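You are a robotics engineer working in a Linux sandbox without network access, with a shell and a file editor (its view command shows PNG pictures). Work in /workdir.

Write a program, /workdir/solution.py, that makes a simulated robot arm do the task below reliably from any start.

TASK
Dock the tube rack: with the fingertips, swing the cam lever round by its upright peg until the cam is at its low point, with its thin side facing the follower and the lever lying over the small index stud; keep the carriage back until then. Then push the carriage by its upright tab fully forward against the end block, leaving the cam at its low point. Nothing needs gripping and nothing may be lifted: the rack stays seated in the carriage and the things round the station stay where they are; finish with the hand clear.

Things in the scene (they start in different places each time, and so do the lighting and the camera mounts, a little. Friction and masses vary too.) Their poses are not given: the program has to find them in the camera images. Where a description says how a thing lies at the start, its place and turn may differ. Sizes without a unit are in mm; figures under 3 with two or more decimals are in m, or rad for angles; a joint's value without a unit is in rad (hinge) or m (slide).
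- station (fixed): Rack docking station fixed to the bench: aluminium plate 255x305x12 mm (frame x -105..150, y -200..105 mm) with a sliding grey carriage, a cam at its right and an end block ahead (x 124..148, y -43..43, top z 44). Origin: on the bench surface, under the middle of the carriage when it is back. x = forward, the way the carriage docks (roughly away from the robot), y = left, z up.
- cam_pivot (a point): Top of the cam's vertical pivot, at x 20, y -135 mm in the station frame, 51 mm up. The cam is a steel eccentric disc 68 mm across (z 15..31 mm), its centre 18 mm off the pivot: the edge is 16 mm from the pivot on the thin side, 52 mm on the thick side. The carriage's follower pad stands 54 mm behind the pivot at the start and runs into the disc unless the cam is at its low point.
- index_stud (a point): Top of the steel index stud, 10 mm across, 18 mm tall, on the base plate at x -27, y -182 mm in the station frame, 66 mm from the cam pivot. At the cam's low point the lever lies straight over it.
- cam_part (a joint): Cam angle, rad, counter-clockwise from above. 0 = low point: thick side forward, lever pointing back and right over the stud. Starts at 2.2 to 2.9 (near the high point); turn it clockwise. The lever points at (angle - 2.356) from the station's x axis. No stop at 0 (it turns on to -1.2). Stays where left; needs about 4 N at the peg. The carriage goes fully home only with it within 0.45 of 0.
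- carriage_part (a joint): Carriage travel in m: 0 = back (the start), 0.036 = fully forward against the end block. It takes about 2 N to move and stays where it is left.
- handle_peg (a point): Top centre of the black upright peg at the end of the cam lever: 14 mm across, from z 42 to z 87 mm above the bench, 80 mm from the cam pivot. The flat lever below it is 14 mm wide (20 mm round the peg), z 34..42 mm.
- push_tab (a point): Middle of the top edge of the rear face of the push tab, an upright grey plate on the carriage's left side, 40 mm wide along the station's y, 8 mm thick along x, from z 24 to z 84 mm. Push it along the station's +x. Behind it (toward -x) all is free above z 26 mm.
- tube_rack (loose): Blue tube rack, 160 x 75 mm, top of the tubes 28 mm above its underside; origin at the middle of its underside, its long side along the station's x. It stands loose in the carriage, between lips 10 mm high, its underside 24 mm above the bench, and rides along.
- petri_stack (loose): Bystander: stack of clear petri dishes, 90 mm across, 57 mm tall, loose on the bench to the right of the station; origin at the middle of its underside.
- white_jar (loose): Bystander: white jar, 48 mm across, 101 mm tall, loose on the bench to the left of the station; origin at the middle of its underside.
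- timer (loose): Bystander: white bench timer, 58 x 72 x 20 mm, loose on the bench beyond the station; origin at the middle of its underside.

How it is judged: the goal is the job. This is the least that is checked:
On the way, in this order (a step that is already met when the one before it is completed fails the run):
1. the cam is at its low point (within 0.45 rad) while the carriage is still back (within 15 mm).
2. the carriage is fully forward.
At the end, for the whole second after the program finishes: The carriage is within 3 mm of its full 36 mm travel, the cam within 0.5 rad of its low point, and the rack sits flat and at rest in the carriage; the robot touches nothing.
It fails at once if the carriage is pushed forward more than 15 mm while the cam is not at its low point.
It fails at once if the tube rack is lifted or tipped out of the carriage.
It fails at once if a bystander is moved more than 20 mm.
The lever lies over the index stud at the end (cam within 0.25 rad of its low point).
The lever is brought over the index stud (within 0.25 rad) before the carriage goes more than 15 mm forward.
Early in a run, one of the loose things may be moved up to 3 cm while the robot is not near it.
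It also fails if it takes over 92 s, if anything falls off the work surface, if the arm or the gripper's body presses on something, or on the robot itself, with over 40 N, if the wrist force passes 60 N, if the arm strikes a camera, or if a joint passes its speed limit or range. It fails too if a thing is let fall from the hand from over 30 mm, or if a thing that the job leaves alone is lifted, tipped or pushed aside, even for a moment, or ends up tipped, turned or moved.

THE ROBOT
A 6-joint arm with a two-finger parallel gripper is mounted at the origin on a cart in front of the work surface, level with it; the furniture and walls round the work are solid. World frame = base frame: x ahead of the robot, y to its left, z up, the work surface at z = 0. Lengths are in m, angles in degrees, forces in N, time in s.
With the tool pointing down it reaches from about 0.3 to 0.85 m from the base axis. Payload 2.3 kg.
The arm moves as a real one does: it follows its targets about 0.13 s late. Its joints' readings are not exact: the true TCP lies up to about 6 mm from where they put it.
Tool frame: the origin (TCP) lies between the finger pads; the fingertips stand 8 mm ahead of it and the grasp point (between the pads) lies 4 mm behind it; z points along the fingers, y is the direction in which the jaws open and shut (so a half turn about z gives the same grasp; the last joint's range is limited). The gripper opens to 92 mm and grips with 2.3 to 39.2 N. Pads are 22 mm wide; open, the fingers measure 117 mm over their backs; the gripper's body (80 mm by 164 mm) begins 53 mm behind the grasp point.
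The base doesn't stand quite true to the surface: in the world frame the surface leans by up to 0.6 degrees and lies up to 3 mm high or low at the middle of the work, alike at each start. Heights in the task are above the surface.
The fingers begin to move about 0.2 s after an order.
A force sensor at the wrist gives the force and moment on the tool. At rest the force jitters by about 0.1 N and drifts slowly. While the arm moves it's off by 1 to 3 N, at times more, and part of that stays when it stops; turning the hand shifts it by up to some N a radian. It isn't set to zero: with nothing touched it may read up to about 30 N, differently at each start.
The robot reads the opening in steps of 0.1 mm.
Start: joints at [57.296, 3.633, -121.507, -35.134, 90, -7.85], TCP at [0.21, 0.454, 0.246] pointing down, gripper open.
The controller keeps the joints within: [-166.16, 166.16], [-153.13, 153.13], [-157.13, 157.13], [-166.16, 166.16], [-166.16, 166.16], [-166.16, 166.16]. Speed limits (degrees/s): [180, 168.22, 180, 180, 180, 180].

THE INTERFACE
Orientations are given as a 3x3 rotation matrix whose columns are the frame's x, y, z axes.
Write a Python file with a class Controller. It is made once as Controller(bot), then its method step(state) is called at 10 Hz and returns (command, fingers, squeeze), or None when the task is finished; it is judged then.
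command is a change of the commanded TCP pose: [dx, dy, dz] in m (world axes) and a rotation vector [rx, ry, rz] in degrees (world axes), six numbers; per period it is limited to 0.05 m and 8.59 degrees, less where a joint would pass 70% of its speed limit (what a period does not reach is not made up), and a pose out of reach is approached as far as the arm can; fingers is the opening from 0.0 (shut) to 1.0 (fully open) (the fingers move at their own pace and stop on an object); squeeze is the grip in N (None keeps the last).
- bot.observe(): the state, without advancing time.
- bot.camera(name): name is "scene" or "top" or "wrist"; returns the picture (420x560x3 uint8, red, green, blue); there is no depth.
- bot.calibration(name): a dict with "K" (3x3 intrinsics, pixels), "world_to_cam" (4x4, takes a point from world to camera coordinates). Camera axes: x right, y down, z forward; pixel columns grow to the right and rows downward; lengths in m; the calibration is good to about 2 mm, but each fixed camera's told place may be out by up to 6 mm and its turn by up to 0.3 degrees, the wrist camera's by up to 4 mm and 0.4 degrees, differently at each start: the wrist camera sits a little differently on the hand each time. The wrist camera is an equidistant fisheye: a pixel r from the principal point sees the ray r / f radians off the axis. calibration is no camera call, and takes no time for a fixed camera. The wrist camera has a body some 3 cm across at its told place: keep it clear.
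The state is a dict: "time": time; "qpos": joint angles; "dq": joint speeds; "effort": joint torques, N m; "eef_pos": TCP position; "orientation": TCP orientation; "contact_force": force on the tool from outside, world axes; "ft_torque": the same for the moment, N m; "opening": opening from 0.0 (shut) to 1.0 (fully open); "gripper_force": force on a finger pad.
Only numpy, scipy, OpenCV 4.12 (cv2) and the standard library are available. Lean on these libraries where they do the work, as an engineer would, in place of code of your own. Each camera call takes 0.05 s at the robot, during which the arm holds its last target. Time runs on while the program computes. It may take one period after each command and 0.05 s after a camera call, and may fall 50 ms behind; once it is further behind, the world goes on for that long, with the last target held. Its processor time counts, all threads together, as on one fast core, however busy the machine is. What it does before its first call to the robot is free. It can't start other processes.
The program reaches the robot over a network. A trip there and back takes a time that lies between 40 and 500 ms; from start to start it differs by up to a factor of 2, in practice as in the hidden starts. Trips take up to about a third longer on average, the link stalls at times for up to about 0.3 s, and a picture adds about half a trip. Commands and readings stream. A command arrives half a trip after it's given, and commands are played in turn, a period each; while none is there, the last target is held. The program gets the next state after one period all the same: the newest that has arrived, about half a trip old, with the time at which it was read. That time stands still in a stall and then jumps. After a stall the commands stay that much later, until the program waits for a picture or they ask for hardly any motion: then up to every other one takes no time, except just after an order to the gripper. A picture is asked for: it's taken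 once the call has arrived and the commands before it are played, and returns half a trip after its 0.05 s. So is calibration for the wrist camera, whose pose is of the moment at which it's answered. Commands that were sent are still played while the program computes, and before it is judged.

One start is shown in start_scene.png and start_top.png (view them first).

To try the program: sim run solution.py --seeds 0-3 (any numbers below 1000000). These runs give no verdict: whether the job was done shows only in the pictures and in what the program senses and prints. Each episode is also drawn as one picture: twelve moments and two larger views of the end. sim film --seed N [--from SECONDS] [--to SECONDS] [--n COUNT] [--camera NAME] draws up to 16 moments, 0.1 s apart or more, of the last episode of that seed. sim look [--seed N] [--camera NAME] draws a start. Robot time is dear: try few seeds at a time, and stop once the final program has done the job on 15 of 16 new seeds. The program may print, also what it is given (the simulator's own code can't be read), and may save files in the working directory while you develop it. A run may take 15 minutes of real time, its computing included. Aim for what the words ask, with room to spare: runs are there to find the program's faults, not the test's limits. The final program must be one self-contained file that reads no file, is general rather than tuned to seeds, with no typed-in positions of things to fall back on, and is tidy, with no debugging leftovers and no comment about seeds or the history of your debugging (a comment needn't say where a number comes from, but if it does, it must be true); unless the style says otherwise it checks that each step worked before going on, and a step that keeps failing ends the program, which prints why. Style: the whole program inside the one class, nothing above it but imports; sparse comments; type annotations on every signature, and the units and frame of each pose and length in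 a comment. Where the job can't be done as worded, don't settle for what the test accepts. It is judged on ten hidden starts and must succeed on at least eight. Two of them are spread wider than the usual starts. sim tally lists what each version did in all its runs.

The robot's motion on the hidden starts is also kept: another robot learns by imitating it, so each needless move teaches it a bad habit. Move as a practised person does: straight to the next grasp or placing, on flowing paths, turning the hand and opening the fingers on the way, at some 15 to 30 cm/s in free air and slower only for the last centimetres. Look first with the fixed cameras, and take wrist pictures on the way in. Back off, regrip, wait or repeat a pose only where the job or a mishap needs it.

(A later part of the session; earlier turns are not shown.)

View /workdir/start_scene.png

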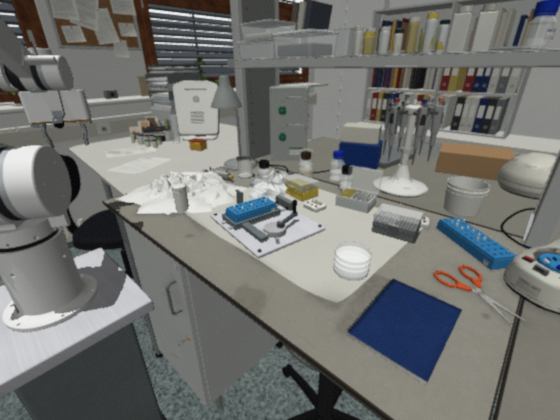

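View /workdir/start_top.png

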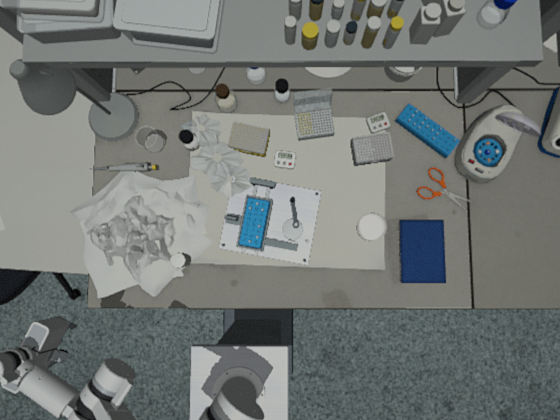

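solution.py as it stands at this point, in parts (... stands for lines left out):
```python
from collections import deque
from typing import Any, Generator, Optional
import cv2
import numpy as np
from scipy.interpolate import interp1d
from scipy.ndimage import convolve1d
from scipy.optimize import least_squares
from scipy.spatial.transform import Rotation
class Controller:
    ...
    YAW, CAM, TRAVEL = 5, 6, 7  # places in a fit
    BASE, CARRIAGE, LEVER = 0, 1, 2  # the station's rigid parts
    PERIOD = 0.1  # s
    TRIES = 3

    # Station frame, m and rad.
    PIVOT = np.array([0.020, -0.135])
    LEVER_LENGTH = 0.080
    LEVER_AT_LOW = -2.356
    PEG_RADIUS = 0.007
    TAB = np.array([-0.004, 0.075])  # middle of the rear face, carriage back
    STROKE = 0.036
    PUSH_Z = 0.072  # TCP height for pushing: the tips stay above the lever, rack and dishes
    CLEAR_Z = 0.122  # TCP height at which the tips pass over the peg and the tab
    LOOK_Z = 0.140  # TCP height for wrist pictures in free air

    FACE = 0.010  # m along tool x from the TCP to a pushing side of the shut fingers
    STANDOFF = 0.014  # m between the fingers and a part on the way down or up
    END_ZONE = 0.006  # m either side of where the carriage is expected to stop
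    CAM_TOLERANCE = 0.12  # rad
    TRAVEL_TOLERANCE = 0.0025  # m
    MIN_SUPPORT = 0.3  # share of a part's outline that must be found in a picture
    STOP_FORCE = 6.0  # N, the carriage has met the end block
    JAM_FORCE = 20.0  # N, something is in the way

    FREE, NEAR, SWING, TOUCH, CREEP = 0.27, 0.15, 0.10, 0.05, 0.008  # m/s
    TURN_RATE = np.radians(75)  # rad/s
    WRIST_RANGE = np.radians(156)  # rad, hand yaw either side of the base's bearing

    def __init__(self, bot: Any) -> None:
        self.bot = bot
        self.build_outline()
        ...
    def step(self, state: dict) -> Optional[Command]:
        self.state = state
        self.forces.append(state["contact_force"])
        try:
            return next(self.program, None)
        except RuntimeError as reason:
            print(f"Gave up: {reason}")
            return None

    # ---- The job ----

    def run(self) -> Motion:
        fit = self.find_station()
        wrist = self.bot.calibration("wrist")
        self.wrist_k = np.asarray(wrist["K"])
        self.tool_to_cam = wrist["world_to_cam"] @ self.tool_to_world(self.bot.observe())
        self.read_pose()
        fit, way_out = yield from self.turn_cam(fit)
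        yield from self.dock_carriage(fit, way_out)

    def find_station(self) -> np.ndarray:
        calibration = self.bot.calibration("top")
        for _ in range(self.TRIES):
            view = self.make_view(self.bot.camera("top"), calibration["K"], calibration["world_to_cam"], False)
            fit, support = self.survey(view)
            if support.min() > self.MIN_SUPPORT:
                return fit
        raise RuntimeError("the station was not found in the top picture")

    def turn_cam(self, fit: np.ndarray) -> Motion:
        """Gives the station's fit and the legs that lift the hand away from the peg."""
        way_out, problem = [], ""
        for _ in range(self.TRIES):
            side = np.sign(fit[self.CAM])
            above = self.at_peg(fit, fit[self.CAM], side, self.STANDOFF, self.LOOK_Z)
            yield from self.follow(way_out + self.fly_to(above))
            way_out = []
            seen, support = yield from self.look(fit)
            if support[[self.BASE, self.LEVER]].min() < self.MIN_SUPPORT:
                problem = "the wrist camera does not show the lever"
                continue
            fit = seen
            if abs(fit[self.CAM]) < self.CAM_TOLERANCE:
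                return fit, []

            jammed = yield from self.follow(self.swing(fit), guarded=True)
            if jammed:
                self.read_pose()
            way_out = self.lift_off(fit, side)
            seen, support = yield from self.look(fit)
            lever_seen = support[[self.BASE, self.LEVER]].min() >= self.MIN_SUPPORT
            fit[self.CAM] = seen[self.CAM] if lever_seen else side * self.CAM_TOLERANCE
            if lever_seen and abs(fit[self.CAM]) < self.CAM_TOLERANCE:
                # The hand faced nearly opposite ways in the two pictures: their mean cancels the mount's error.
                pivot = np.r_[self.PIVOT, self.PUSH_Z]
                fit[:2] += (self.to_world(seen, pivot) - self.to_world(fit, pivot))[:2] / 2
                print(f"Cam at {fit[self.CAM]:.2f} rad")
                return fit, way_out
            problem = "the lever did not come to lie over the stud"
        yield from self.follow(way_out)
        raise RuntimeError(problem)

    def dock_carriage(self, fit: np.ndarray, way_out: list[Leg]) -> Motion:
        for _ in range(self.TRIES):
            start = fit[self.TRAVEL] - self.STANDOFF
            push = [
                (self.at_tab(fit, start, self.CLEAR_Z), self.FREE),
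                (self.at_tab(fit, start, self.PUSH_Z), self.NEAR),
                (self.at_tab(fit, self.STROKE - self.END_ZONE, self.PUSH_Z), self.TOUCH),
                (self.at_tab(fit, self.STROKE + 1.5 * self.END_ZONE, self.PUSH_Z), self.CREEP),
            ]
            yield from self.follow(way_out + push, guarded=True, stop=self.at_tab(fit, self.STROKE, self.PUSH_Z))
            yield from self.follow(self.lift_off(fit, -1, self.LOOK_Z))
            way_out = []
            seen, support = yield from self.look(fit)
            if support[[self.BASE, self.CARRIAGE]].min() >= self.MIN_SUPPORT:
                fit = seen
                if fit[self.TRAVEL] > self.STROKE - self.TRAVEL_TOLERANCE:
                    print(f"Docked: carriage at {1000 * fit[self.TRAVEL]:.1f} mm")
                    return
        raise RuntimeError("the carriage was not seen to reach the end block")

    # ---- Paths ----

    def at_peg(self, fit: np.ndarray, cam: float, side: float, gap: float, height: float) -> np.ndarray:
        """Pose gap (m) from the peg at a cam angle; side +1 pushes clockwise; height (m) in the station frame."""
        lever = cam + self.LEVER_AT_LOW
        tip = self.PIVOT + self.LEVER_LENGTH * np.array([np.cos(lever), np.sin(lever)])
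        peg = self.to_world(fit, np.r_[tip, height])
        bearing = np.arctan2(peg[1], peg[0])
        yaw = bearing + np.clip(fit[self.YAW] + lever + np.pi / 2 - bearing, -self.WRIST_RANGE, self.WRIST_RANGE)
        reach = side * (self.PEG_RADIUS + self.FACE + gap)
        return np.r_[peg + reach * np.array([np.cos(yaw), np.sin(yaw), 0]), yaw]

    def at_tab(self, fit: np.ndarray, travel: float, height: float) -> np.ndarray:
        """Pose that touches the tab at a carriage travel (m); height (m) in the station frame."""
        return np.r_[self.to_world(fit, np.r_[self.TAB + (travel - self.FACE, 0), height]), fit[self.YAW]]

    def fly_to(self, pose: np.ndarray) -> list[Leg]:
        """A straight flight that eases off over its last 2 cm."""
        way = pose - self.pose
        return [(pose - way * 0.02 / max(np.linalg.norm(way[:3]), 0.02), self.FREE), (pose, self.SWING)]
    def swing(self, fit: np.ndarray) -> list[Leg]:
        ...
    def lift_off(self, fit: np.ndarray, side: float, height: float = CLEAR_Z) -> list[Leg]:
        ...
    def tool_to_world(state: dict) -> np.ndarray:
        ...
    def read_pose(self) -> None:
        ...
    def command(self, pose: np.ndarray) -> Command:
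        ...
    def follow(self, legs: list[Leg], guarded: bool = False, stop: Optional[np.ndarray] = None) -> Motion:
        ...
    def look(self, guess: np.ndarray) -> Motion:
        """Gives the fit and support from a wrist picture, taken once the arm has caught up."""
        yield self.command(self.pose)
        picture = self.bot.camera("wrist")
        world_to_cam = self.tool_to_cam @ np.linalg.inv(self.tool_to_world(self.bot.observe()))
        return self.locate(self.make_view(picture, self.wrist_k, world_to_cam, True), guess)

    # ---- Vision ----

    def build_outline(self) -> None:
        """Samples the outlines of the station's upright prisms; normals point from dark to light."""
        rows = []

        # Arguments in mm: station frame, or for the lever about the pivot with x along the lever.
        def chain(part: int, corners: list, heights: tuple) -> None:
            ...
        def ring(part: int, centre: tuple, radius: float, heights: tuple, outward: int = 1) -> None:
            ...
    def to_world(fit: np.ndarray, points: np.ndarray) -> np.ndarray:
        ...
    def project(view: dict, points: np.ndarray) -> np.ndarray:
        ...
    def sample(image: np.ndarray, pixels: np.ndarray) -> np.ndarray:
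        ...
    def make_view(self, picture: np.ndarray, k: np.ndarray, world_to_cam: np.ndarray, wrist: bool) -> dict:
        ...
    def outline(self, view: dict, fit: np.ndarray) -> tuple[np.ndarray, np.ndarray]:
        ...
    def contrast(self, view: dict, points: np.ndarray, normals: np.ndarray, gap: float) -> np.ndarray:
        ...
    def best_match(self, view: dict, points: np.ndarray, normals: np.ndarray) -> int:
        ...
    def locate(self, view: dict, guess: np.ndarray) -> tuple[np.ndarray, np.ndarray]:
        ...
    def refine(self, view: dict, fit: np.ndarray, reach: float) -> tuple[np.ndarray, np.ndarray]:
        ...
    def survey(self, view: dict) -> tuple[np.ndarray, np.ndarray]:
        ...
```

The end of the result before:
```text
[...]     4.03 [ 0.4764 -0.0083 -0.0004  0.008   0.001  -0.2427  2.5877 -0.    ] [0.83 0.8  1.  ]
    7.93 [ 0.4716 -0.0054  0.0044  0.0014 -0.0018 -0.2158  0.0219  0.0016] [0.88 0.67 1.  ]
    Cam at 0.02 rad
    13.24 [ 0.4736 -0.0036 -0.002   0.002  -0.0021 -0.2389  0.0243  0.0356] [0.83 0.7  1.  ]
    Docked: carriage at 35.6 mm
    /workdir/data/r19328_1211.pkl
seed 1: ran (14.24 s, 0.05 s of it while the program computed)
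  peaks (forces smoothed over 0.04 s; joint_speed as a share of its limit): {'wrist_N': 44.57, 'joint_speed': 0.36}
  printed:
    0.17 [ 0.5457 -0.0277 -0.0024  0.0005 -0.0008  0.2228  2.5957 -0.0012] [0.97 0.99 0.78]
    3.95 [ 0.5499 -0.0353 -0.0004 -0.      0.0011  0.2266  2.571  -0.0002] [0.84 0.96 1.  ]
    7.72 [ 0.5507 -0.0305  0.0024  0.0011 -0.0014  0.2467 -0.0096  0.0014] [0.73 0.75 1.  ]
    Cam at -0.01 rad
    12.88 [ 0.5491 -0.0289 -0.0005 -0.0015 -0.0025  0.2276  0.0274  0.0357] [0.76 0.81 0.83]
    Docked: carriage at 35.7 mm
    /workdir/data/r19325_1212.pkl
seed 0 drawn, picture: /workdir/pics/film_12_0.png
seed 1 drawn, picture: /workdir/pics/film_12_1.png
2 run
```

```bash
cd /workdir; cat > lg.py <<'E'
import pickle,sys,numpy as np
np.set_printoptions(precision=1,suppress=True,linewidth=200,floatmode='fixed')
d=pickle.load(open(sys.argv[1],'rb'));fit=d['views'][1][2];c,s=np.cos(fit[5]),np.sin(fit[5]);R=np.array([[c,s,0],[-s,c,0],[0,0,1]])
f0=d['log'][0][0]['contact_force']
for st,p in d['log']:
    if st['time']<float(sys.argv[2]):continue
    print(f"{st['time']:.2f}",R@(p[:3]-fit[:3])*1e3,R@(st['eef_pos']-fit[:3])*1e3,R@(st['contact_force']-f0),(st['orientation'].T@(st['contact_force']-f0)),round(st['opening']*92,1))
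E
python3 lg.py data/r19328_1211.pkl 4; python3 lg.py data/r19325_1212.pkl 10
```

View /workdir/pics/film_12_0.png

```text
4.12 [ 91.7 -86.7 131.9] [ 91.8 -85.6 139.2] [-0.6 -0.2 -0.0] [-0.0 -0.6  0.0] 0.4
4.23 [ 91.4 -86.9 121.9] [ 91.9 -85.8 139.0] [-0.4 -0.1 -0.0] [ 0.0 -0.4  0.0] 0.4
4.33 [ 91.1 -87.1 108.1] [ 91.9 -85.9 138.8] [-0.7  0.0 -0.0] [ 0.2 -0.6  0.0] 0.4
4.40 [ 90.9 -87.4  93.8] [ 91.8 -86.0 138.1] [-1.1  0.1 -0.2] [ 0.3 -1.0  0.2] 0.4
4.53 [ 91.1 -88.4  82.0] [ 93.5 -86.3 135.4] [-0.2  0.6  0.1] [ 0.6 -0.1 -0.1] 0.4
4.62 [ 91.7 -90.8  74.6] [ 93.2 -86.5 127.7] [ 0.4 -0.5  0.3] [-0.5  0.3 -0.3] 0.4
4.72 [ 92.8 -94.9  71.6] [ 92.0 -86.6 115.5] [-0.7 -0.7  0.2] [-0.6 -0.8 -0.2] 0.4
4.80 [  94.5 -100.7   70.9] [ 91.2 -86.8 103.7] [-0.7 -0.6 -0.6] [-0.5 -0.8  0.6] 0.4
4.94 [  96.8 -108.3   70.9] [ 90.6 -87.5  86.2] [0.2 0.4 0.6] [ 0.3  0.3 -0.6] 0.4
5.03 [  99.1 -117.1   70.8] [ 90.7 -88.9  78.2] [-0.1  0.0 -0.6] [ 0.0 -0.0  0.6] 0.4
5.13 [ 100.7 -126.8   70.8] [ 90.7 -92.2  71.7] [-1.4 -0.4 -1.4] [-0.1 -1.4  1.4] 0.4
5.23 [ 101.1 -136.7   70.7] [ 92.2 -97.1  70.6] [-2.6  2.7 -1.2] [ 3.1 -2.0  1.2] 0.4
5.33 [ 100.4 -146.6   70.6] [  95.1 -103.1   71.6] [-1.7  3.7 -3.8] [ 3.9 -1.1  3.8] 0.4
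5.42 [  98.4 -156.3   70.5] [  97.4 -110.4   71.9] [-2.5  4.1 -3.6] [ 4.3 -2.2  3.6] 0.4
5.53 [  95.3 -165.7   70.5] [  99.6 -119.6   72.1] [-3.3  3.7  0.5] [ 3.6 -3.4 -0.4] 0.4
5.63 [  91.1 -174.7   70.4] [ 100.9 -130.1   72.1] [-5.3  5.0  0.4] [ 4.1 -6.0 -0.4] 0.4
5.72 [  85.8 -183.0   70.4] [ 101.0 -138.2   72.1] [-3.1  3.5  2.1] [ 2.6 -3.9 -2.1] 0.4
5.83 [  79.5 -190.7   70.3] [ 100.2 -148.4   72.0] [-2.5  4.9  0.6] [ 3.6 -4.2 -0.6] 0.4
5.92 [  72.3 -197.5   70.3] [  98.7 -156.9   71.9] [-1.2  5.9  3.3] [ 4.7 -3.9 -3.3] 0.4
6.03 [  64.4 -203.4   70.3] [  95.2 -166.9   71.8] [-0.8  5.8  1.9] [ 4.2 -4.0 -1.9] 0.4
6.13 [  55.8 -208.3   70.3] [  90.7 -175.7   71.8] [-0.3  5.0  0.4] [ 3.4 -3.6 -0.3] 0.4
6.22 [  46.6 -212.1   70.3] [  86.2 -182.5   71.8] [0.2 4.0 1.8] [ 2.8 -2.8 -1.7] 0.4
6.33 [  37.1 -214.8   70.3] [  79.3 -190.7   71.8] [0.2 4.7 2.1] [ 2.7 -3.8 -2.1] 0.4
6.43 [  27.3 -216.3   70.3] [  71.5 -197.8   71.9] [ 1.3  5.0 -0.9] [ 3.3 -3.9  0.9] 0.4
6.53 [  17.4 -216.6   70.3] [  63.4 -203.7   71.9] [ 2.1  2.3 -1.1] [ 2.7 -1.5  1.2] 0.4
6.63 [   7.5 -215.6   70.3] [  54.8 -208.4   71.9] [ 3.8  2.9 -2.3] [ 4.3 -2.0  2.4] 0.4
6.73 [  -1.9 -213.6   70.4] [  45.5 -212.1   71.9] [ 4.2  1.3 -2.6] [ 4.3 -0.9  2.6] 0.4
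6.83 [ -10.2 -211.0   70.4] [  36.7 -214.4   71.8] [ 6.1  0.7 -3.5] [ 6.1 -0.9  3.6] 0.4
6.89 [ -16.7 -208.3   70.5] [  30.1 -215.6   71.9] [ 5.2 -0.3 -2.6] [ 5.2 -0.2  2.7] 0.4
7.00 [ -21.0 -206.1   70.5] [  19.4 -216.3   71.9] [ 5.0 -1.2 -3.7] [ 5.1 -0.0  3.7] 0.4
7.12 [ -23.4 -204.8   70.5] [   8.0 -215.6   72.0] [ 4.0 -1.9 -3.1] [4.4 0.3 3.1] 0.4
7.22 [ -24.3 -204.3   70.5] [  -2.0 -213.5   72.1] [ 4.3 -3.2 -3.9] [5.3 0.7 3.9] 0.4
7.33 [ -24.5 -204.2   70.5] [ -10.6 -210.8   72.1] [ 4.5 -4.2 -3.8] [6.1 0.8 3.8] 0.4
7.43 [ -24.5 -204.2   70.5] [ -16.5 -208.3   72.0] [ 4.5 -1.0 -3.7] [ 4.1 -2.1  3.7] 0.4
7.52 [ -23.9 -204.7   70.8] [ -19.7 -207.0   72.2] [ 5.5 -1.2 -2.9] [ 4.9 -2.8  3.0] 0.4
8.04 [ -22.2 -206.5   73.0] [ -23.7 -204.5   71.9] [ 2.6 -4.9  2.8] [ 5.3  1.7 -2.8] 0.4
8.12 [ -19.6 -209.0   79.0] [ -23.8 -204.3   71.8] [ 2.6 -4.9  2.9] [ 5.3  1.6 -2.9] 0.4
8.23 [ -17.2 -211.4   89.7] [ -24.0 -204.1   71.7] [ 2.5 -5.1  2.7] [ 5.4  1.8 -2.7] 0.4
8.34 [ -15.9 -211.1  102.6] [ -24.1 -204.0   71.6] [ 2.8 -5.0  3.9] [ 5.5  1.6 -3.9] 0.4
8.43 [ -15.5 -204.4  113.4] [ -24.2 -203.7   71.4] [ 2.3 -3.5  1.2] [ 4.1  0.8 -1.2] 0.4
8.54 [ -15.9 -189.0  119.6] [ -23.0 -205.0   74.2] [ 0.7 -1.1 -0.7] [1.3 0.2 0.7] 0.4
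8.64 [ -17.0 -166.0  121.8] [ -20.2 -207.7   82.5] [ 1.0 -2.9 -0.7] [2.8 1.3 0.7] 0.4
8.72 [ -18.2 -139.6  122.2] [ -18.2 -208.9   91.5] [ 1.1 -1.7  0.9] [ 2.0  0.4 -0.9] 0.4
8.83 [ -19.6 -112.6  122.2] [ -16.0 -207.3  107.2] [ 0.5 -1.8 -0.9] [1.6 0.9 0.9] 0.4
8.93 [-20.9 -85.6 122.3] [ -14.7 -199.0  117.2] [-0.1 -2.5  1.0] [ 1.6  1.9 -1.0] 0.4
9.04 [-22.3 -58.7 122.3] [ -14.3 -178.2  123.9] [ 0.4 -2.6  1.6] [ 1.9  1.7 -1.6] 0.4
9.14 [-23.6 -31.7 122.4] [ -16.2 -153.5  124.3] [ 1.8 -1.5  1.2] [ 2.3  0.1 -1.2] 0.4
9.23 [-24.9  -4.7 122.5] [ -18.4 -128.9  123.3] [ 0.5 -0.9 -0.9] [0.9 0.5 0.9] 0.4
9.32 [-26.3  22.2 122.5] [ -20.0 -106.3  122.8] [ 1.1 -1.2 -0.7] [1.5 0.6 0.7] 0.4
9.44 [-27.5  46.7 121.2] [-21.7 -72.6 122.8] [ 0.5 -0.4  1.8] [ 0.6  0.1 -1.8] 0.4
9.53 [-28.3  64.5 116.1] [-23.3 -50.2 123.1] [ 0.5 -0.4 -0.7] [0.6 0.3 0.7] 0.4
9.64 [-28.8  73.3 106.0] [-24.7 -18.8 123.5] [ 3.7 -2.2  0.9] [ 4.1  1.2 -0.9] 0.4
9.70 [-28.6  75.6  93.1] [-25.4  -3.1 123.6] [ 1.2 -0.3 -0.4] [1.2 0.0 0.4] 0.4
9.83 [-27.4  75.7  81.9] [-26.8  31.6 123.4] [0.7 0.1 0.4] [ 0.7 -0.2 -0.4] 0.4
9.94 [-24.5  75.8  75.4] [-28.0  54.9 120.4] [-0.1  0.8 -0.9] [-0.2 -0.8  0.9] 0.4
10.03 [-20.3  75.8  73.0] [-28.1  68.0 114.5] [ 0.8  1.8 -0.9] [ 0.8 -1.9  0.9] 0.4
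10.12 [-15.5  75.8  72.6] [-28.4  74.0 105.4] [ 1.7 -0.1 -1.0] [1.7 0.1 1.0] 0.4
10.21 [-10.5  75.8  72.6] [-28.3  76.1  93.4] [-0.4 -0.1 -0.3] [-0.4  0.1  0.3] 0.4
10.33 [-5.5 75.8 72.6] [-28.5  76.2  78.7] [ 1.2 -0.8 -1.1] [1.2 0.8 1.0] 0.4
10.43 [-0.5 75.8 72.6] [-25.9  76.5  73.7] [ 0.8 -0.3 -0.3] [0.8 0.3 0.3] 0.4
10.54 [ 4.5 75.8 72.6] [-19.1  76.9  74.2] [ 1.7 -0.8  0.3] [ 1.7  0.8 -0.3] 0.4
10.64 [ 9.2 75.8 72.6] [-13.4  77.0  74.8] [-0.6 -0.3 -0.8] [-0.6  0.3  0.8] 0.4
10.73 [12.9 75.8 72.6] [-8.7 77.0 74.8] [-1.2  0.8  0.9] [-1.2 -0.8 -0.9] 0.4
10.82 [15.3 75.8 72.6] [-4.0 76.9 74.6] [-1.4 -0.2  1.7] [-1.4  0.2 -1.7] 0.4
10.94 [16.6 75.8 72.6] [ 1.8 76.6 74.2] [-1.1  0.1  1.6] [-1.1 -0.1 -1.6] 0.4
11.04 [17.4 75.8 72.6] [ 6.5 76.4 73.8] [-1.1  0.1  2.2] [-1.1 -0.1 -2.2] 0.4
11.12 [18.2 75.8 72.6] [10.1 76.3 73.7] [-1.7 -0.1  2.0] [-1.7  0.1 -2.0] 0.4
11.23 [19.0 75.8 72.6] [13.8 76.3 73.5] [-1.6  0.7  1.8] [-1.6 -0.7 -1.8] 0.4
11.34 [19.8 75.8 72.6] [15.9 76.2 73.4] [-1.5  0.2  1.5] [-1.5 -0.2 -1.5] 0.4
11.44 [20.6 75.8 72.6] [16.9 76.2 73.4] [-1.3 -0.1  1.4] [-1.3  0.1 -1.4] 0.4
11.53 [21.4 75.8 72.6] [17.5 76.2 73.3] [-1.4 -0.0  1.6] [-1.4  0.0 -1.6] 0.4
11.64 [22.2 75.8 72.6] [18.5 76.2 73.4] [-1.4 -0.3  2.4] [-1.4  0.3 -2.4] 0.4
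11.74 [21.4 75.8 72.9] [19.0 76.2 73.2] [-12.8  -1.9  12.8] [-12.8   1.9 -12.8] 0.4
11.82 [19.0 75.8 75.0] [19.1 76.3 73.2] [-17.8  -2.9  17.6] [-17.8   2.9 -17.6] 0.4
11.94 [15.5 75.8 81.1] [19.2 76.3 73.1] [-29.2  -5.2  27.7] [-29.2   5.2 -27.7] 0.4
12.04 [12.3 75.8 91.8] [19.3 76.3 73.1] [-38.1  -7.5  35.7] [-38.2   7.4 -35.7] 0.4
12.14 [ 10.5  75.8 105.7] [19.3 76.3 73.0] [-39.6  -7.7  37.8] [-39.7   7.7 -37.7] 0.4
12.24 [  9.5  75.8 119.7] [19.0 76.2 73.4] [-8.7 -1.0  3.0] [-8.7  1.0 -3.0] 0.4
12.34 [  8.8  75.8 130.8] [18.4 75.9 76.6] [ 1.0 -0.0 -0.1] [1.0 0.0 0.1] 0.4
12.43 [  8.4  75.8 137.3] [15.4 75.2 83.0] [ 0.3 -0.4 -0.1] [0.3 0.4 0.1] 0.4
12.54 [  8.2  75.8 139.6] [12.1 74.8 95.7] [0.5 0.4 0.2] [ 0.5 -0.4 -0.2] 0.4
12.62 [  8.2  75.8 140.0] [ 10.9  74.9 106.6] [ 0.1 -0.2  0.7] [ 0.1  0.2 -0.7] 0.4
12.74 [  8.2  75.8 140.0] [  9.7  74.9 124.0] [ 0.5 -1.1  0.8] [ 0.5  1.1 -0.8] 0.4
12.84 [  8.2  75.8 140.0] [  9.7  75.1 134.7] [ 0.1 -0.7  0.6] [ 0.1  0.7 -0.6] 0.4
10.03 [-7.2 77.4 72.0] [-25.2  78.5  79.0] [-0.4 -0.1 -0.5] [-0.4  0.1  0.5] 0.4
10.11 [-2.2 77.4 72.0] [-22.8  78.5  73.8] [-0.5  0.1  0.1] [-0.5 -0.1 -0.1] 0.4
10.22 [ 2.8 77.4 72.0] [-15.3  77.7  73.6] [-0.1 -0.2  0.6] [-0.1  0.2 -0.6] 0.4
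10.32 [ 7.8 77.4 72.0] [-9.8 77.5 74.2] [-2.1 -0.9  0.2] [-2.1  0.9 -0.2] 0.4
10.42 [12.5 77.4 72.0] [-5.3 77.5 74.2] [-3.1  0.2  1.0] [-3.1 -0.2 -1.0] 0.4
10.52 [16.2 77.4 72.0] [ 0.0 77.5 74.1] [-2.6 -0.5  2.0] [-2.5  0.5 -2.0] 0.4
10.62 [18.5 77.4 72.0] [ 4.9 77.6 73.7] [-2.1 -0.2  1.8] [-2.1  0.2 -1.8] 0.4
10.72 [19.8 77.4 72.0] [ 9.5 77.6 73.3] [-3.1 -0.3  2.5] [-3.1  0.3 -2.5] 0.4
10.82 [20.6 77.4 72.0] [13.9 77.6 73.0] [-3.0  0.6  2.1] [-2.9 -0.6 -2.1] 0.4
10.93 [21.4 77.4 72.0] [17.4 77.7 73.0] [-2.2 -0.2  2.1] [-2.2  0.2 -2.1] 0.4
11.03 [22.2 77.4 72.0] [19.2 77.7 72.8] [-2.6 -0.3  2.0] [-2.6  0.3 -2.0] 0.4
11.12 [23.0 77.4 72.0] [20.2 77.7 72.7] [-2.3 -0.3  1.7] [-2.3  0.3 -1.7] 0.4
11.21 [23.8 77.4 72.0] [20.8 77.7 72.8] [-2.6 -0.5  2.1] [-2.6  0.5 -2.1] 0.4
11.32 [24.6 77.4 72.0] [21.8 77.7 72.8] [-2.4 -0.3  1.7] [-2.4  0.3 -1.7] 0.4
11.41 [25.4 77.4 72.0] [22.5 77.7 72.8] [-2.2 -0.5  1.4] [-2.2  0.5 -1.4] 0.4
11.53 [24.6 77.4 72.3] [23.3 77.7 72.6] [-14.8   0.6  12.5] [-14.8  -0.6 -12.5] 0.4
11.62 [22.2 77.4 74.4] [23.4 77.8 72.6] [-21.9   1.7  18.5] [-21.9  -1.7 -18.6] 0.4
11.72 [18.6 77.4 80.5] [23.5 77.8 72.5] [-31.8   2.9  26.7] [-31.8  -2.9 -26.7] 0.4
11.82 [15.5 77.4 91.2] [23.5 77.8 72.5] [-34.2   3.3  29.3] [-34.2  -3.3 -29.2] 0.4
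11.92 [ 13.7  77.4 105.1] [23.2 77.8 72.8] [-6.1 -4.1 -0.7] [-6.1  4.1  0.7] 0.4
12.02 [ 12.8  77.4 119.2] [22.3 78.7 75.7] [ 0.8 -0.7 -0.5] [0.8 0.7 0.5] 0.4
12.12 [ 12.0  77.4 130.4] [18.4 79.1 82.4] [ 0.1  0.6 -1.2] [ 0.1 -0.6  1.2] 0.4
12.22 [ 11.6  77.4 137.1] [15.2 79.0 94.3] [0.1 0.1 0.8] [ 0.1 -0.1 -0.8] 0.4
12.32 [ 11.4  77.4 139.6] [ 13.7  78.9 110.1] [ 0.3 -0.8 -0.5] [0.3 0.8 0.5] 0.4
12.43 [ 11.4  77.4 140.0] [ 12.7  78.9 123.8] [-0.8 -0.4  1.0] [-0.8  0.4 -1.0] 0.4
12.53 [ 11.4  77.4 140.0] [ 12.6  78.8 134.5] [-0.9  0.2  1.1] [-0.9 -0.2 -1.1] 0.4
12.62 [ 11.4  77.4 140.0] [ 12.5  78.4 139.9] [-0.4  0.2  0.6] [-0.4 -0.2 -0.6] 0.4
```

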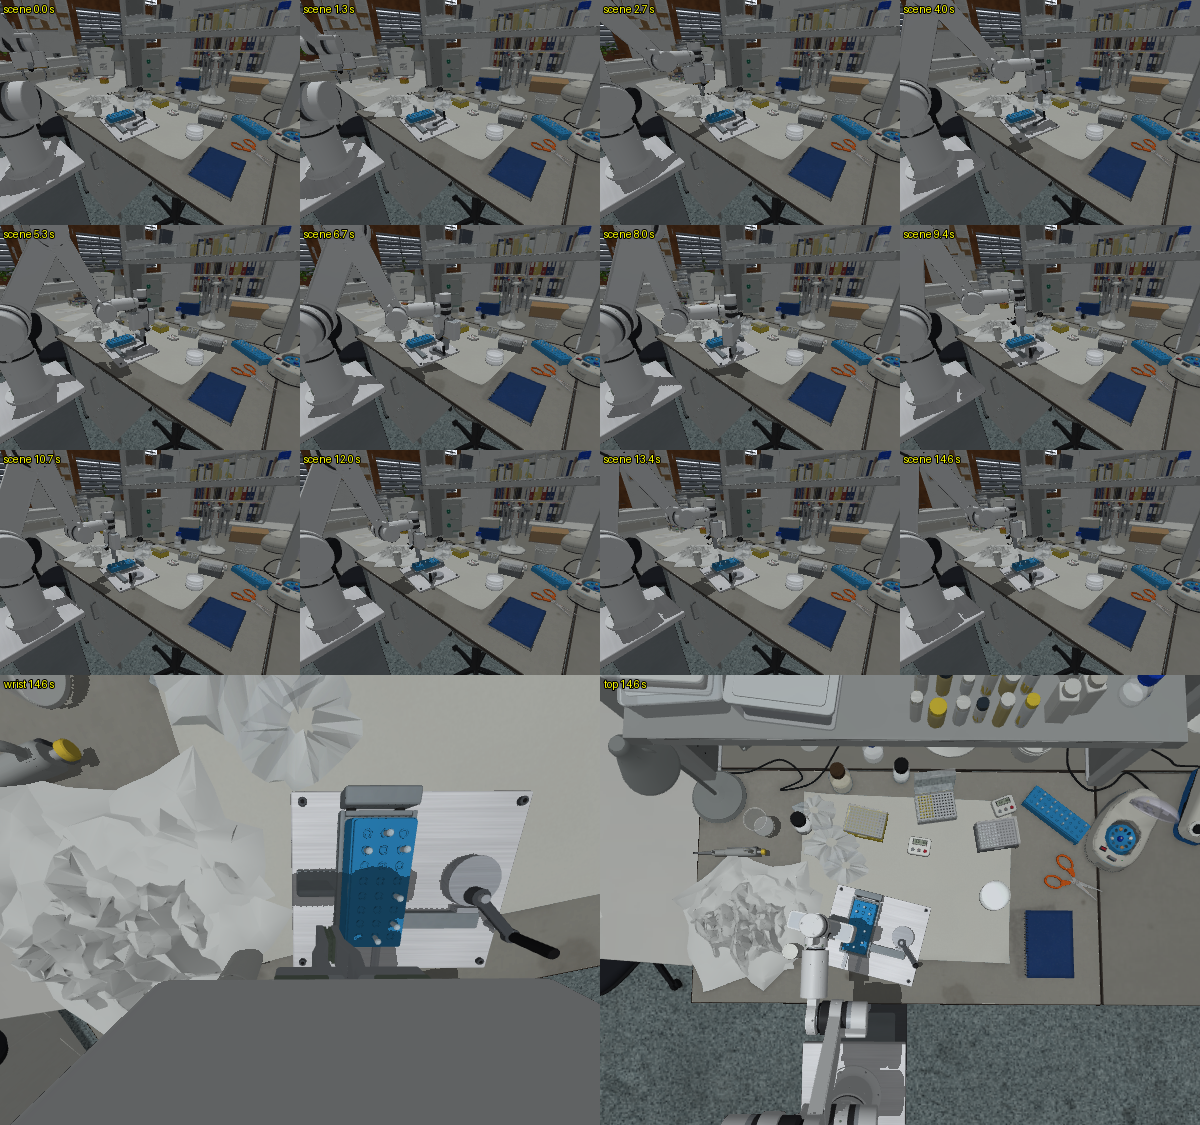

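```bash
cd /workdir; python3 - <<'E'
s=open('solution.py').read()
a=s.index('    def run(self)'); b=s.index('    # ---- Paths ----')
s=s[:a]+'''    def run(self) -> Motion:
        fit = self.find_station()
        wrist = self.bot.calibration("wrist")
        self.wrist_k = np.asarray(wrist["K"])
        self.tool_to_cam = wrist["world_to_cam"] @ self.tool_to_world()
        self.pose = self.measured_pose()
        self.attitude = Rotation.from_matrix(self.tool_to_world()[:3, :3])
        fit, way_out = yield from self.turn_cam(fit)
        yield from self.dock_carriage(fit, way_out)

    def find_station(self) -> np.ndarray:
        calibration = self.bot.calibration("top")
        for _ in range(self.TRIES):
            view = self.make_view(self.bot.camera("top"), calibration["K"], calibration["world_to_cam"], False)
            fit, support = self.survey(view)
            if support.min() >= self.MIN_SUPPORT:
                return fit
        raise RuntimeError("the station was not found in the top picture")

    def turn_cam(self, fit: np.ndarray) -> Motion:
        """Gives the station's fit and the legs that lift the hand away from the peg."""
        way_out, problem = [], ""
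        for _ in range(self.TRIES):
            above = self.at_peg(fit, fit[self.CAM], self.STANDOFF, self.LOOK_Z)
            yield from self.follow(self.fly_to(above, way_out))
            way_out = []
            seen = yield from self.look(fit, self.LEVER)
            if seen is None:
                problem = "the wrist camera does not show the lever"
                continue
            fit = seen
            if abs(fit[self.CAM]) < self.CAM_TOLERANCE:
                return fit, way_out

            problem = "the lever did not come to lie over the stud"
            jammed = yield from self.follow(self.swing(fit), self.JAM_FORCE)
            seen = None if jammed else (yield from self.look(fit, self.LEVER))
            way_out = self.lift_off(np.sign(fit[self.CAM]), fit[2] + self.CLEAR_Z)
            if seen is None:
                continue
            fit[self.CAM] = seen[self.CAM]
            if abs(fit[self.CAM]) < self.CAM_TOLERANCE:
                # The hand faced nearly opposite ways in the two pictures: their mean cancels the mount's error.
                pivot = np.r_[self.PIVOT, self.PUSH_Z]
                fit[:2] += (self.to_world(seen, pivot) - self.to_world(fit, pivot))[:2] / 2
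                return fit, way_out
        yield from self.follow(way_out)
        raise RuntimeError(problem)

    def dock_carriage(self, fit: np.ndarray, way_out: list[Leg]) -> Motion:
        for _ in range(self.TRIES):
            start = fit[self.TRAVEL] - self.STANDOFF
            push = [
                (self.at_tab(fit, start, self.CLEAR_Z), self.FREE),
                (self.at_tab(fit, start, self.PUSH_Z), self.NEAR),
                (self.at_tab(fit, self.STROKE - self.STOP_SHORT, self.PUSH_Z), self.TOUCH),
            ]
            jammed = yield from self.follow(way_out + push, self.JAM_FORCE)
            if not jammed:
                yield from self.seat_carriage(fit)
            yield from self.follow(self.lift_off(-1, fit[2] + self.LOOK_Z))
            way_out = []
            seen = yield from self.look(fit, self.CARRIAGE)
            if seen is None:
                continue
            fit = seen
            if fit[self.TRAVEL] > self.STROKE - self.TRAVEL_TOLERANCE:
                print(f"Docked: carriage at {1000 * fit[self.TRAVEL]:.1f} mm")
                return
        raise RuntimeError("the carriage was not seen to reach the end block")

    def seat_carriage(self, fit: np.ndarray) -> Motion:
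        """The arm is stiff and its force arrives late, so the last of the stroke is measured before it is pushed."""
        seen = yield from self.look(fit, self.CARRIAGE)
        if seen is not None and seen[self.TRAVEL] > fit[self.TRAVEL] + self.TRAVEL_TOLERANCE:
            left, doubt = self.STROKE - seen[self.TRAVEL], self.TRAVEL_DOUBT
        else:
            left, doubt = self.STOP_SHORT, self.STOP_SHORT
        forward = np.array([np.cos(fit[self.YAW]), np.sin(fit[self.YAW]), 0, 0])
        legs = [
            (self.pose + forward * max(left - 1.5 * doubt, 0), self.TOUCH / 2),
            (self.pose + forward * (left + doubt), self.CREEP),
        ]
        yield from self.follow(legs, self.STOP_FORCE)

'''+s[b:]
a=s.index('    def at_peg(self'); b=s.index('    # ---- Vision ----')
s=s[:a]+'''    def at_peg(self, fit: np.ndarray, cam: float, gap: float, height: float) -> np.ndarray:
        """Pose gap (m) behind the peg at a cam angle on its way to the low point; height (m) in the station frame."""
        lever = cam + self.LEVER_AT_LOW
        tip = self.PIVOT + self.LEVER_LENGTH * np.array([np.cos(lever), np.sin(lever)])
        peg = self.to_world(fit, np.r_[tip, height])
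        bearing = np.arctan2(peg[1], peg[0])
        yaw = bearing + np.clip(fit[self.YAW] + lever + np.pi / 2 - bearing, -self.WRIST_RANGE, self.WRIST_RANGE)
        reach = np.sign(fit[self.CAM]) * (self.PEG_RADIUS + self.FACE + gap)
        return np.r_[peg + reach * np.array([np.cos(yaw), np.sin(yaw), 0]), yaw]

    def at_tab(self, fit: np.ndarray, travel: float, height: float) -> np.ndarray:
        """Pose that touches the tab at a carriage travel (m); height (m) in the station frame."""
        return np.r_[self.to_world(fit, np.r_[self.TAB + (travel - self.FACE, 0), height]), fit[self.YAW]]

    def fly_to(self, pose: np.ndarray, way_out: list[Leg]) -> list[Leg]:
        """The way out, then a straight flight that eases off over its last 2 cm."""
        way = pose - (way_out[-1][0] if way_out else self.pose)
        near = pose - way * 0.02 / max(np.linalg.norm(way[:3]), 0.02)
        return way_out + [(near, self.FREE), (pose, self.SWING)]

    def swing(self, fit: np.ndarray) -> list[Leg]:
        cam = fit[self.CAM]
        legs = [(self.at_peg(fit, cam, self.STANDOFF, height), self.NEAR) for height in (self.CLEAR_Z, self.PUSH_Z)]
        for angle in np.linspace(cam, 0, 40):
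            speed = self.SWING if 0.1 < abs(angle) < abs(cam) else self.TOUCH
            legs.append((self.at_peg(fit, angle, 0, self.PUSH_Z), speed))
        return legs

    def lift_off(self, side: float, height: float) -> list[Leg]:
        """Draws back along side * tool x while rising to a height (m, world frame)."""
        here = self.measured_pose()
        back = side * self.STANDOFF * np.array([np.cos(here[3]), np.sin(here[3]), 0, 0])
        top = here + back
        top[2] = height
        return [(here + 0.7 * back, self.SWING), (top, self.NEAR)]

    # ---- Motion ----

    def tool_to_world(self) -> np.ndarray:
        state = self.bot.observe()
        return np.vstack([np.column_stack([state["orientation"], state["eef_pos"]]), (0, 0, 0, 1)])

    def measured_pose(self) -> np.ndarray:
        tool = self.tool_to_world()
        return np.r_[tool[:3, 3], np.arctan2(tool[1, 0], tool[0, 0])]

    def command(self, pose: np.ndarray) -> Command:
        """The change of pose (m and degrees, world axes), with the fingers shut."""
        attitude = Rotation.from_euler("xz", [np.pi, pose[3]])
        change = np.r_[pose[:3] - self.pose[:3], (attitude * self.attitude.inv()).as_rotvec(degrees=True)]
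        self.pose, self.attitude = pose, attitude
        return change, 0.0, self.SQUEEZE

    def follow(self, legs: list[Leg], limit: float = np.inf) -> Motion:
        """Flows through the legs, rounding their corners; gives True if a rise in force over limit (N) ended it."""
        if not legs:
            return False
        poses = np.array([self.pose, *(pose for pose, _ in legs)])
        steps = np.diff(poses, axis=0)
        spans = np.linalg.norm(steps[:, :3], axis=1) / [speed for _, speed in legs]
        times = np.r_[0, np.cumsum(np.maximum(spans, np.abs(steps[:, 3]) / self.TURN_RATE) + 1e-6)]
        clock = np.arange(-self.PERIOD, times[-1] + 3 * self.PERIOD, self.PERIOD)
        path = interp1d(times, poses, axis=0)(np.clip(clock, 0, times[-1]))
        for pose in convolve1d(path, np.array([1, 3, 4, 3, 1]) / 12, axis=0, mode="nearest"):
            if np.linalg.norm(self.forces[-1] - np.median(self.forces, axis=0)) > limit:
                return True
            yield self.command(pose)
        return False

    def look(self, guess: np.ndarray, part: int) -> Motion:
        """Gives the fit from a wrist picture, or None if the base or the part does not show."""
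        yield self.command(self.pose)  # the arm catches up with its target
        picture = self.bot.camera("wrist")
        world_to_cam = self.tool_to_cam @ np.linalg.inv(self.tool_to_world())
        fit, support = self.locate(self.make_view(picture, self.wrist_k, world_to_cam, True), guess)
        return fit if min(support[self.BASE], support[part]) >= self.MIN_SUPPORT else None

'''+s[b:]
s=s.replace("    END_ZONE = 0.006  # m either side of where the carriage is expected to stop\n","    STOP_SHORT = 0.009  # m of the stroke left when the quick push ends\n    TRAVEL_DOUBT = 0.0008  # m, in a travel read from a wrist picture\n")
s=s.replace("0.05, 0.008  # m/s","0.05, 0.002  # m/s")
s=s.replace("    JAM_FORCE = 20.0  # N, something is in the way\n","    JAM_FORCE = 20.0  # N, something is in the way\n    SQUEEZE = 15.0  # N\n")
s=s.replace("        self.state = state\n","")
s=s.replace("TAB = np.array([-0.004, 0.075])","TAB = np.array([-0.005, 0.075])")
open('solution.py','w').write(s)
E
rm data/r*; cat solution.py tail.py > dev.py && sim run dev.py --seeds 2-7
```

```text
seed 2: ran (18.97 s)
  peaks (forces smoothed over 0.04 s; joint_speed as a share of its limit): {'wrist_N': 20.52, 'joint_speed': 0.37}
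  printed:
    0.28 [ 0.5905 -0.13   -0.0007 -0.0001 -0.0009 -0.2058  2.3931 -0.0008] [0.93 0.86 0.9 ]
    4.61 [ 0.5889 -0.1305 -0.0013 -0.0019 -0.0004 -0.2083  2.3768 -0.0002] [0.85 0.87 0.79]
    8.25 [ 0.5859 -0.1268  0.0026  0.0006 -0.0023 -0.1931  0.0116  0.0005] [0.79 0.8  1.  ]
    11.87 [ 0.6119 -0.1321  0.0011 -0.0008  0.0007 -0.208  -0.95    0.0005] [0.   0.89 0.  ]
    17.57 [ 0.5843 -0.1267 -0.0006 -0.0019 -0.0024 -0.2062  0.0299  0.0351] [0.81 0.75 1.  ]
    Docked: carriage at 35.1 mm
    /workdir/data/r19449_1292.pkl
seed 3: ran (15.77 s)
  peaks (forces smoothed over 0.04 s; joint_speed as a share of its limit): {'wrist_N': 8.74, 'joint_speed': 0.35}
  printed:
    0.17 [ 0.4952 -0.1435 -0.001  -0.0004 -0.0009  0.0409  2.7426 -0.0005] [0.99 1.   1.  ]
    4.03 [ 0.4976 -0.1359  0.0011 -0.0004  0.0021  0.0418  2.7048 -0.    ] [0.88 0.91 1.  ]
    7.89 [ 0.4967 -0.1372  0.005  -0.0002 -0.0015  0.0614 -0.0089  0.0011] [0.77 0.81 1.  ]
    11.35 [ 0.4964 -0.1333  0.0019  0.0002  0.0006  0.0411  3.3762  0.0292] [0.59 0.81 0.11]
    14.38 [ 0.4972 -0.134   0.0003 -0.0035 -0.0013  0.0425  0.014   0.0359] [0.76 0.74 0.96]
    Docked: carriage at 35.9 mm
    /workdir/data/r19448_1291.pkl
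seed 4: ran (16.26 s, 0.12 s of it while the program computed)
  peaks (forces smoothed over 0.04 s; joint_speed as a share of its limit): {'wrist_N': 10.33, 'joint_speed': 0.36}
  printed:
    0.25 [ 0.5113 -0.0964 -0.0033  0.0003 -0.001  -0.2171  2.8395 -0.0011] [0.85 0.85 1.  ]
    4.29 [ 0.5182 -0.0952 -0.0035  0.0033 -0.0009 -0.2066  2.8041 -0.0004] [0.92 0.94 1.  ]
    8.29 [ 0.5168 -0.0966  0.0002  0.0015 -0.0016 -0.188   0.007   0.0011] [0.83 0.88 1.  ]
    11.78 [ 0.5186 -0.0934 -0.003   0.0048 -0.0005 -0.2134  3.2313  0.0286] [0.65 0.9  0.06]
    14.88 [ 0.5191 -0.094  -0.004  -0.0012 -0.0022 -0.2062  0.0018  0.0355] [0.85 0.71 0.96]
    Docked: carriage at 35.5 mm
    /workdir/data/r19448_1294.pkl
seed 5: ran (16.24 s, 0.05 s of it while the program computed)
  peaks (forces smoothed over 0.04 s; joint_speed as a share of its limit): {'wrist_N': 12.67, 'joint_speed': 0.35}
  printed:
    0.44 [ 0.4389 -0.1038 -0.0038 -0.0001 -0.0012 -0.1109  2.2618 -0.    ] [0.98 0.94 1.  ]
    4.58 [ 0.4441 -0.0998 -0.0036 -0.0022 -0.0007 -0.1127  2.2293  0.    ] [0.92 0.72 1.  ]
    8.16 [ 0.4422 -0.1071  0.0011 -0.0009 -0.0019 -0.0899 -0.0266  0.0012] [0.79 0.93 1.  ]
    11.76 [ 0.4433 -0.1011 -0.0012  0.0151 -0.0012 -0.1193  3.1023  0.0316] [0.82 0.91 0.07]
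    14.85 [ 0.4439 -0.1027 -0.0035 -0.0024 -0.0011 -0.1133  0.0118  0.0355] [0.79 0.78 0.92]
    Docked: carriage at 35.5 mm
    /workdir/data/r19446_1293.pkl
seed 6: ran (16.25 s)
  peaks (forces smoothed over 0.04 s; joint_speed as a share of its limit): {'wrist_N': 20.87, 'joint_speed': 0.36}
  printed:
    0.17 [ 0.5081 -0.2157 -0.0007 -0.0001 -0.0005 -0.0633  2.711  -0.0017] [0.85 0.9  0.92]
    4.59 [ 0.5107 -0.2111  0.0033  0.0004  0.0014 -0.062   2.6689 -0.0002] [0.93 0.98 1.  ]
    8.44 [ 0.5073 -0.2123  0.0072  0.0003 -0.0019 -0.0404  0.0049  0.0011] [0.81 0.87 1.  ]
    11.98 [ 0.5093 -0.2096  0.0027  0.0041 -0.0003 -0.0694  3.4033  0.0277] [0.78 0.82 0.05]
    14.89 [ 0.5096 -0.2106  0.0029 -0.0031 -0.0018 -0.0617  0.0302  0.0353] [0.86 0.78 1.  ]
    Docked: carriage at 35.3 mm
    /workdir/data/r19467_1323.pkl
seed 7: ran (15.22 s)
  peaks (forces smoothed over 0.04 s; joint_speed as a share of its limit): {'wrist_N': 27.06, 'joint_speed': 0.37}
  printed:
    0.2 [ 0.4951  0.0477 -0.0036  0.0004 -0.0013 -0.1369  2.7658 -0.0003] [0.98 0.93 1.  ]
    3.74 [ 0.494   0.0503 -0.0014  0.0035 -0.001  -0.1335  2.7502 -0.0001] [0.93 0.95 1.  ]
    7.65 [ 0.4942  0.0515  0.0018  0.0004 -0.0026 -0.1178  0.0084  0.0008] [0.77 0.69 1.  ]
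    11.14 [ 0.4948  0.0543 -0.0026  0.0036  0.0002 -0.1439  3.1357  0.0265] [0.81 0.66 0.12]
    13.83 [ 0.4941  0.0538 -0.0016 -0.0034 -0.0008 -0.1325  0.0031  0.0357] [0.86 0.79 0.96]
    Docked: carriage at 35.7 mm
    /workdir/data/r19466_1326.pkl
seed 2 drawn, picture: /workdir/pics/film_18_2.png
seed 3 drawn, picture: /workdir/pics/film_18_3.png
seed 4 drawn, picture: /workdir/pics/film_18_4.png
seed 5 drawn, picture: /workdir/pics/film_18_5.png
seed 6 drawn, picture: /workdir/pics/film_18_6.png
seed 7 drawn, picture: /workdir/pics/film_18_7.png
6 run
```

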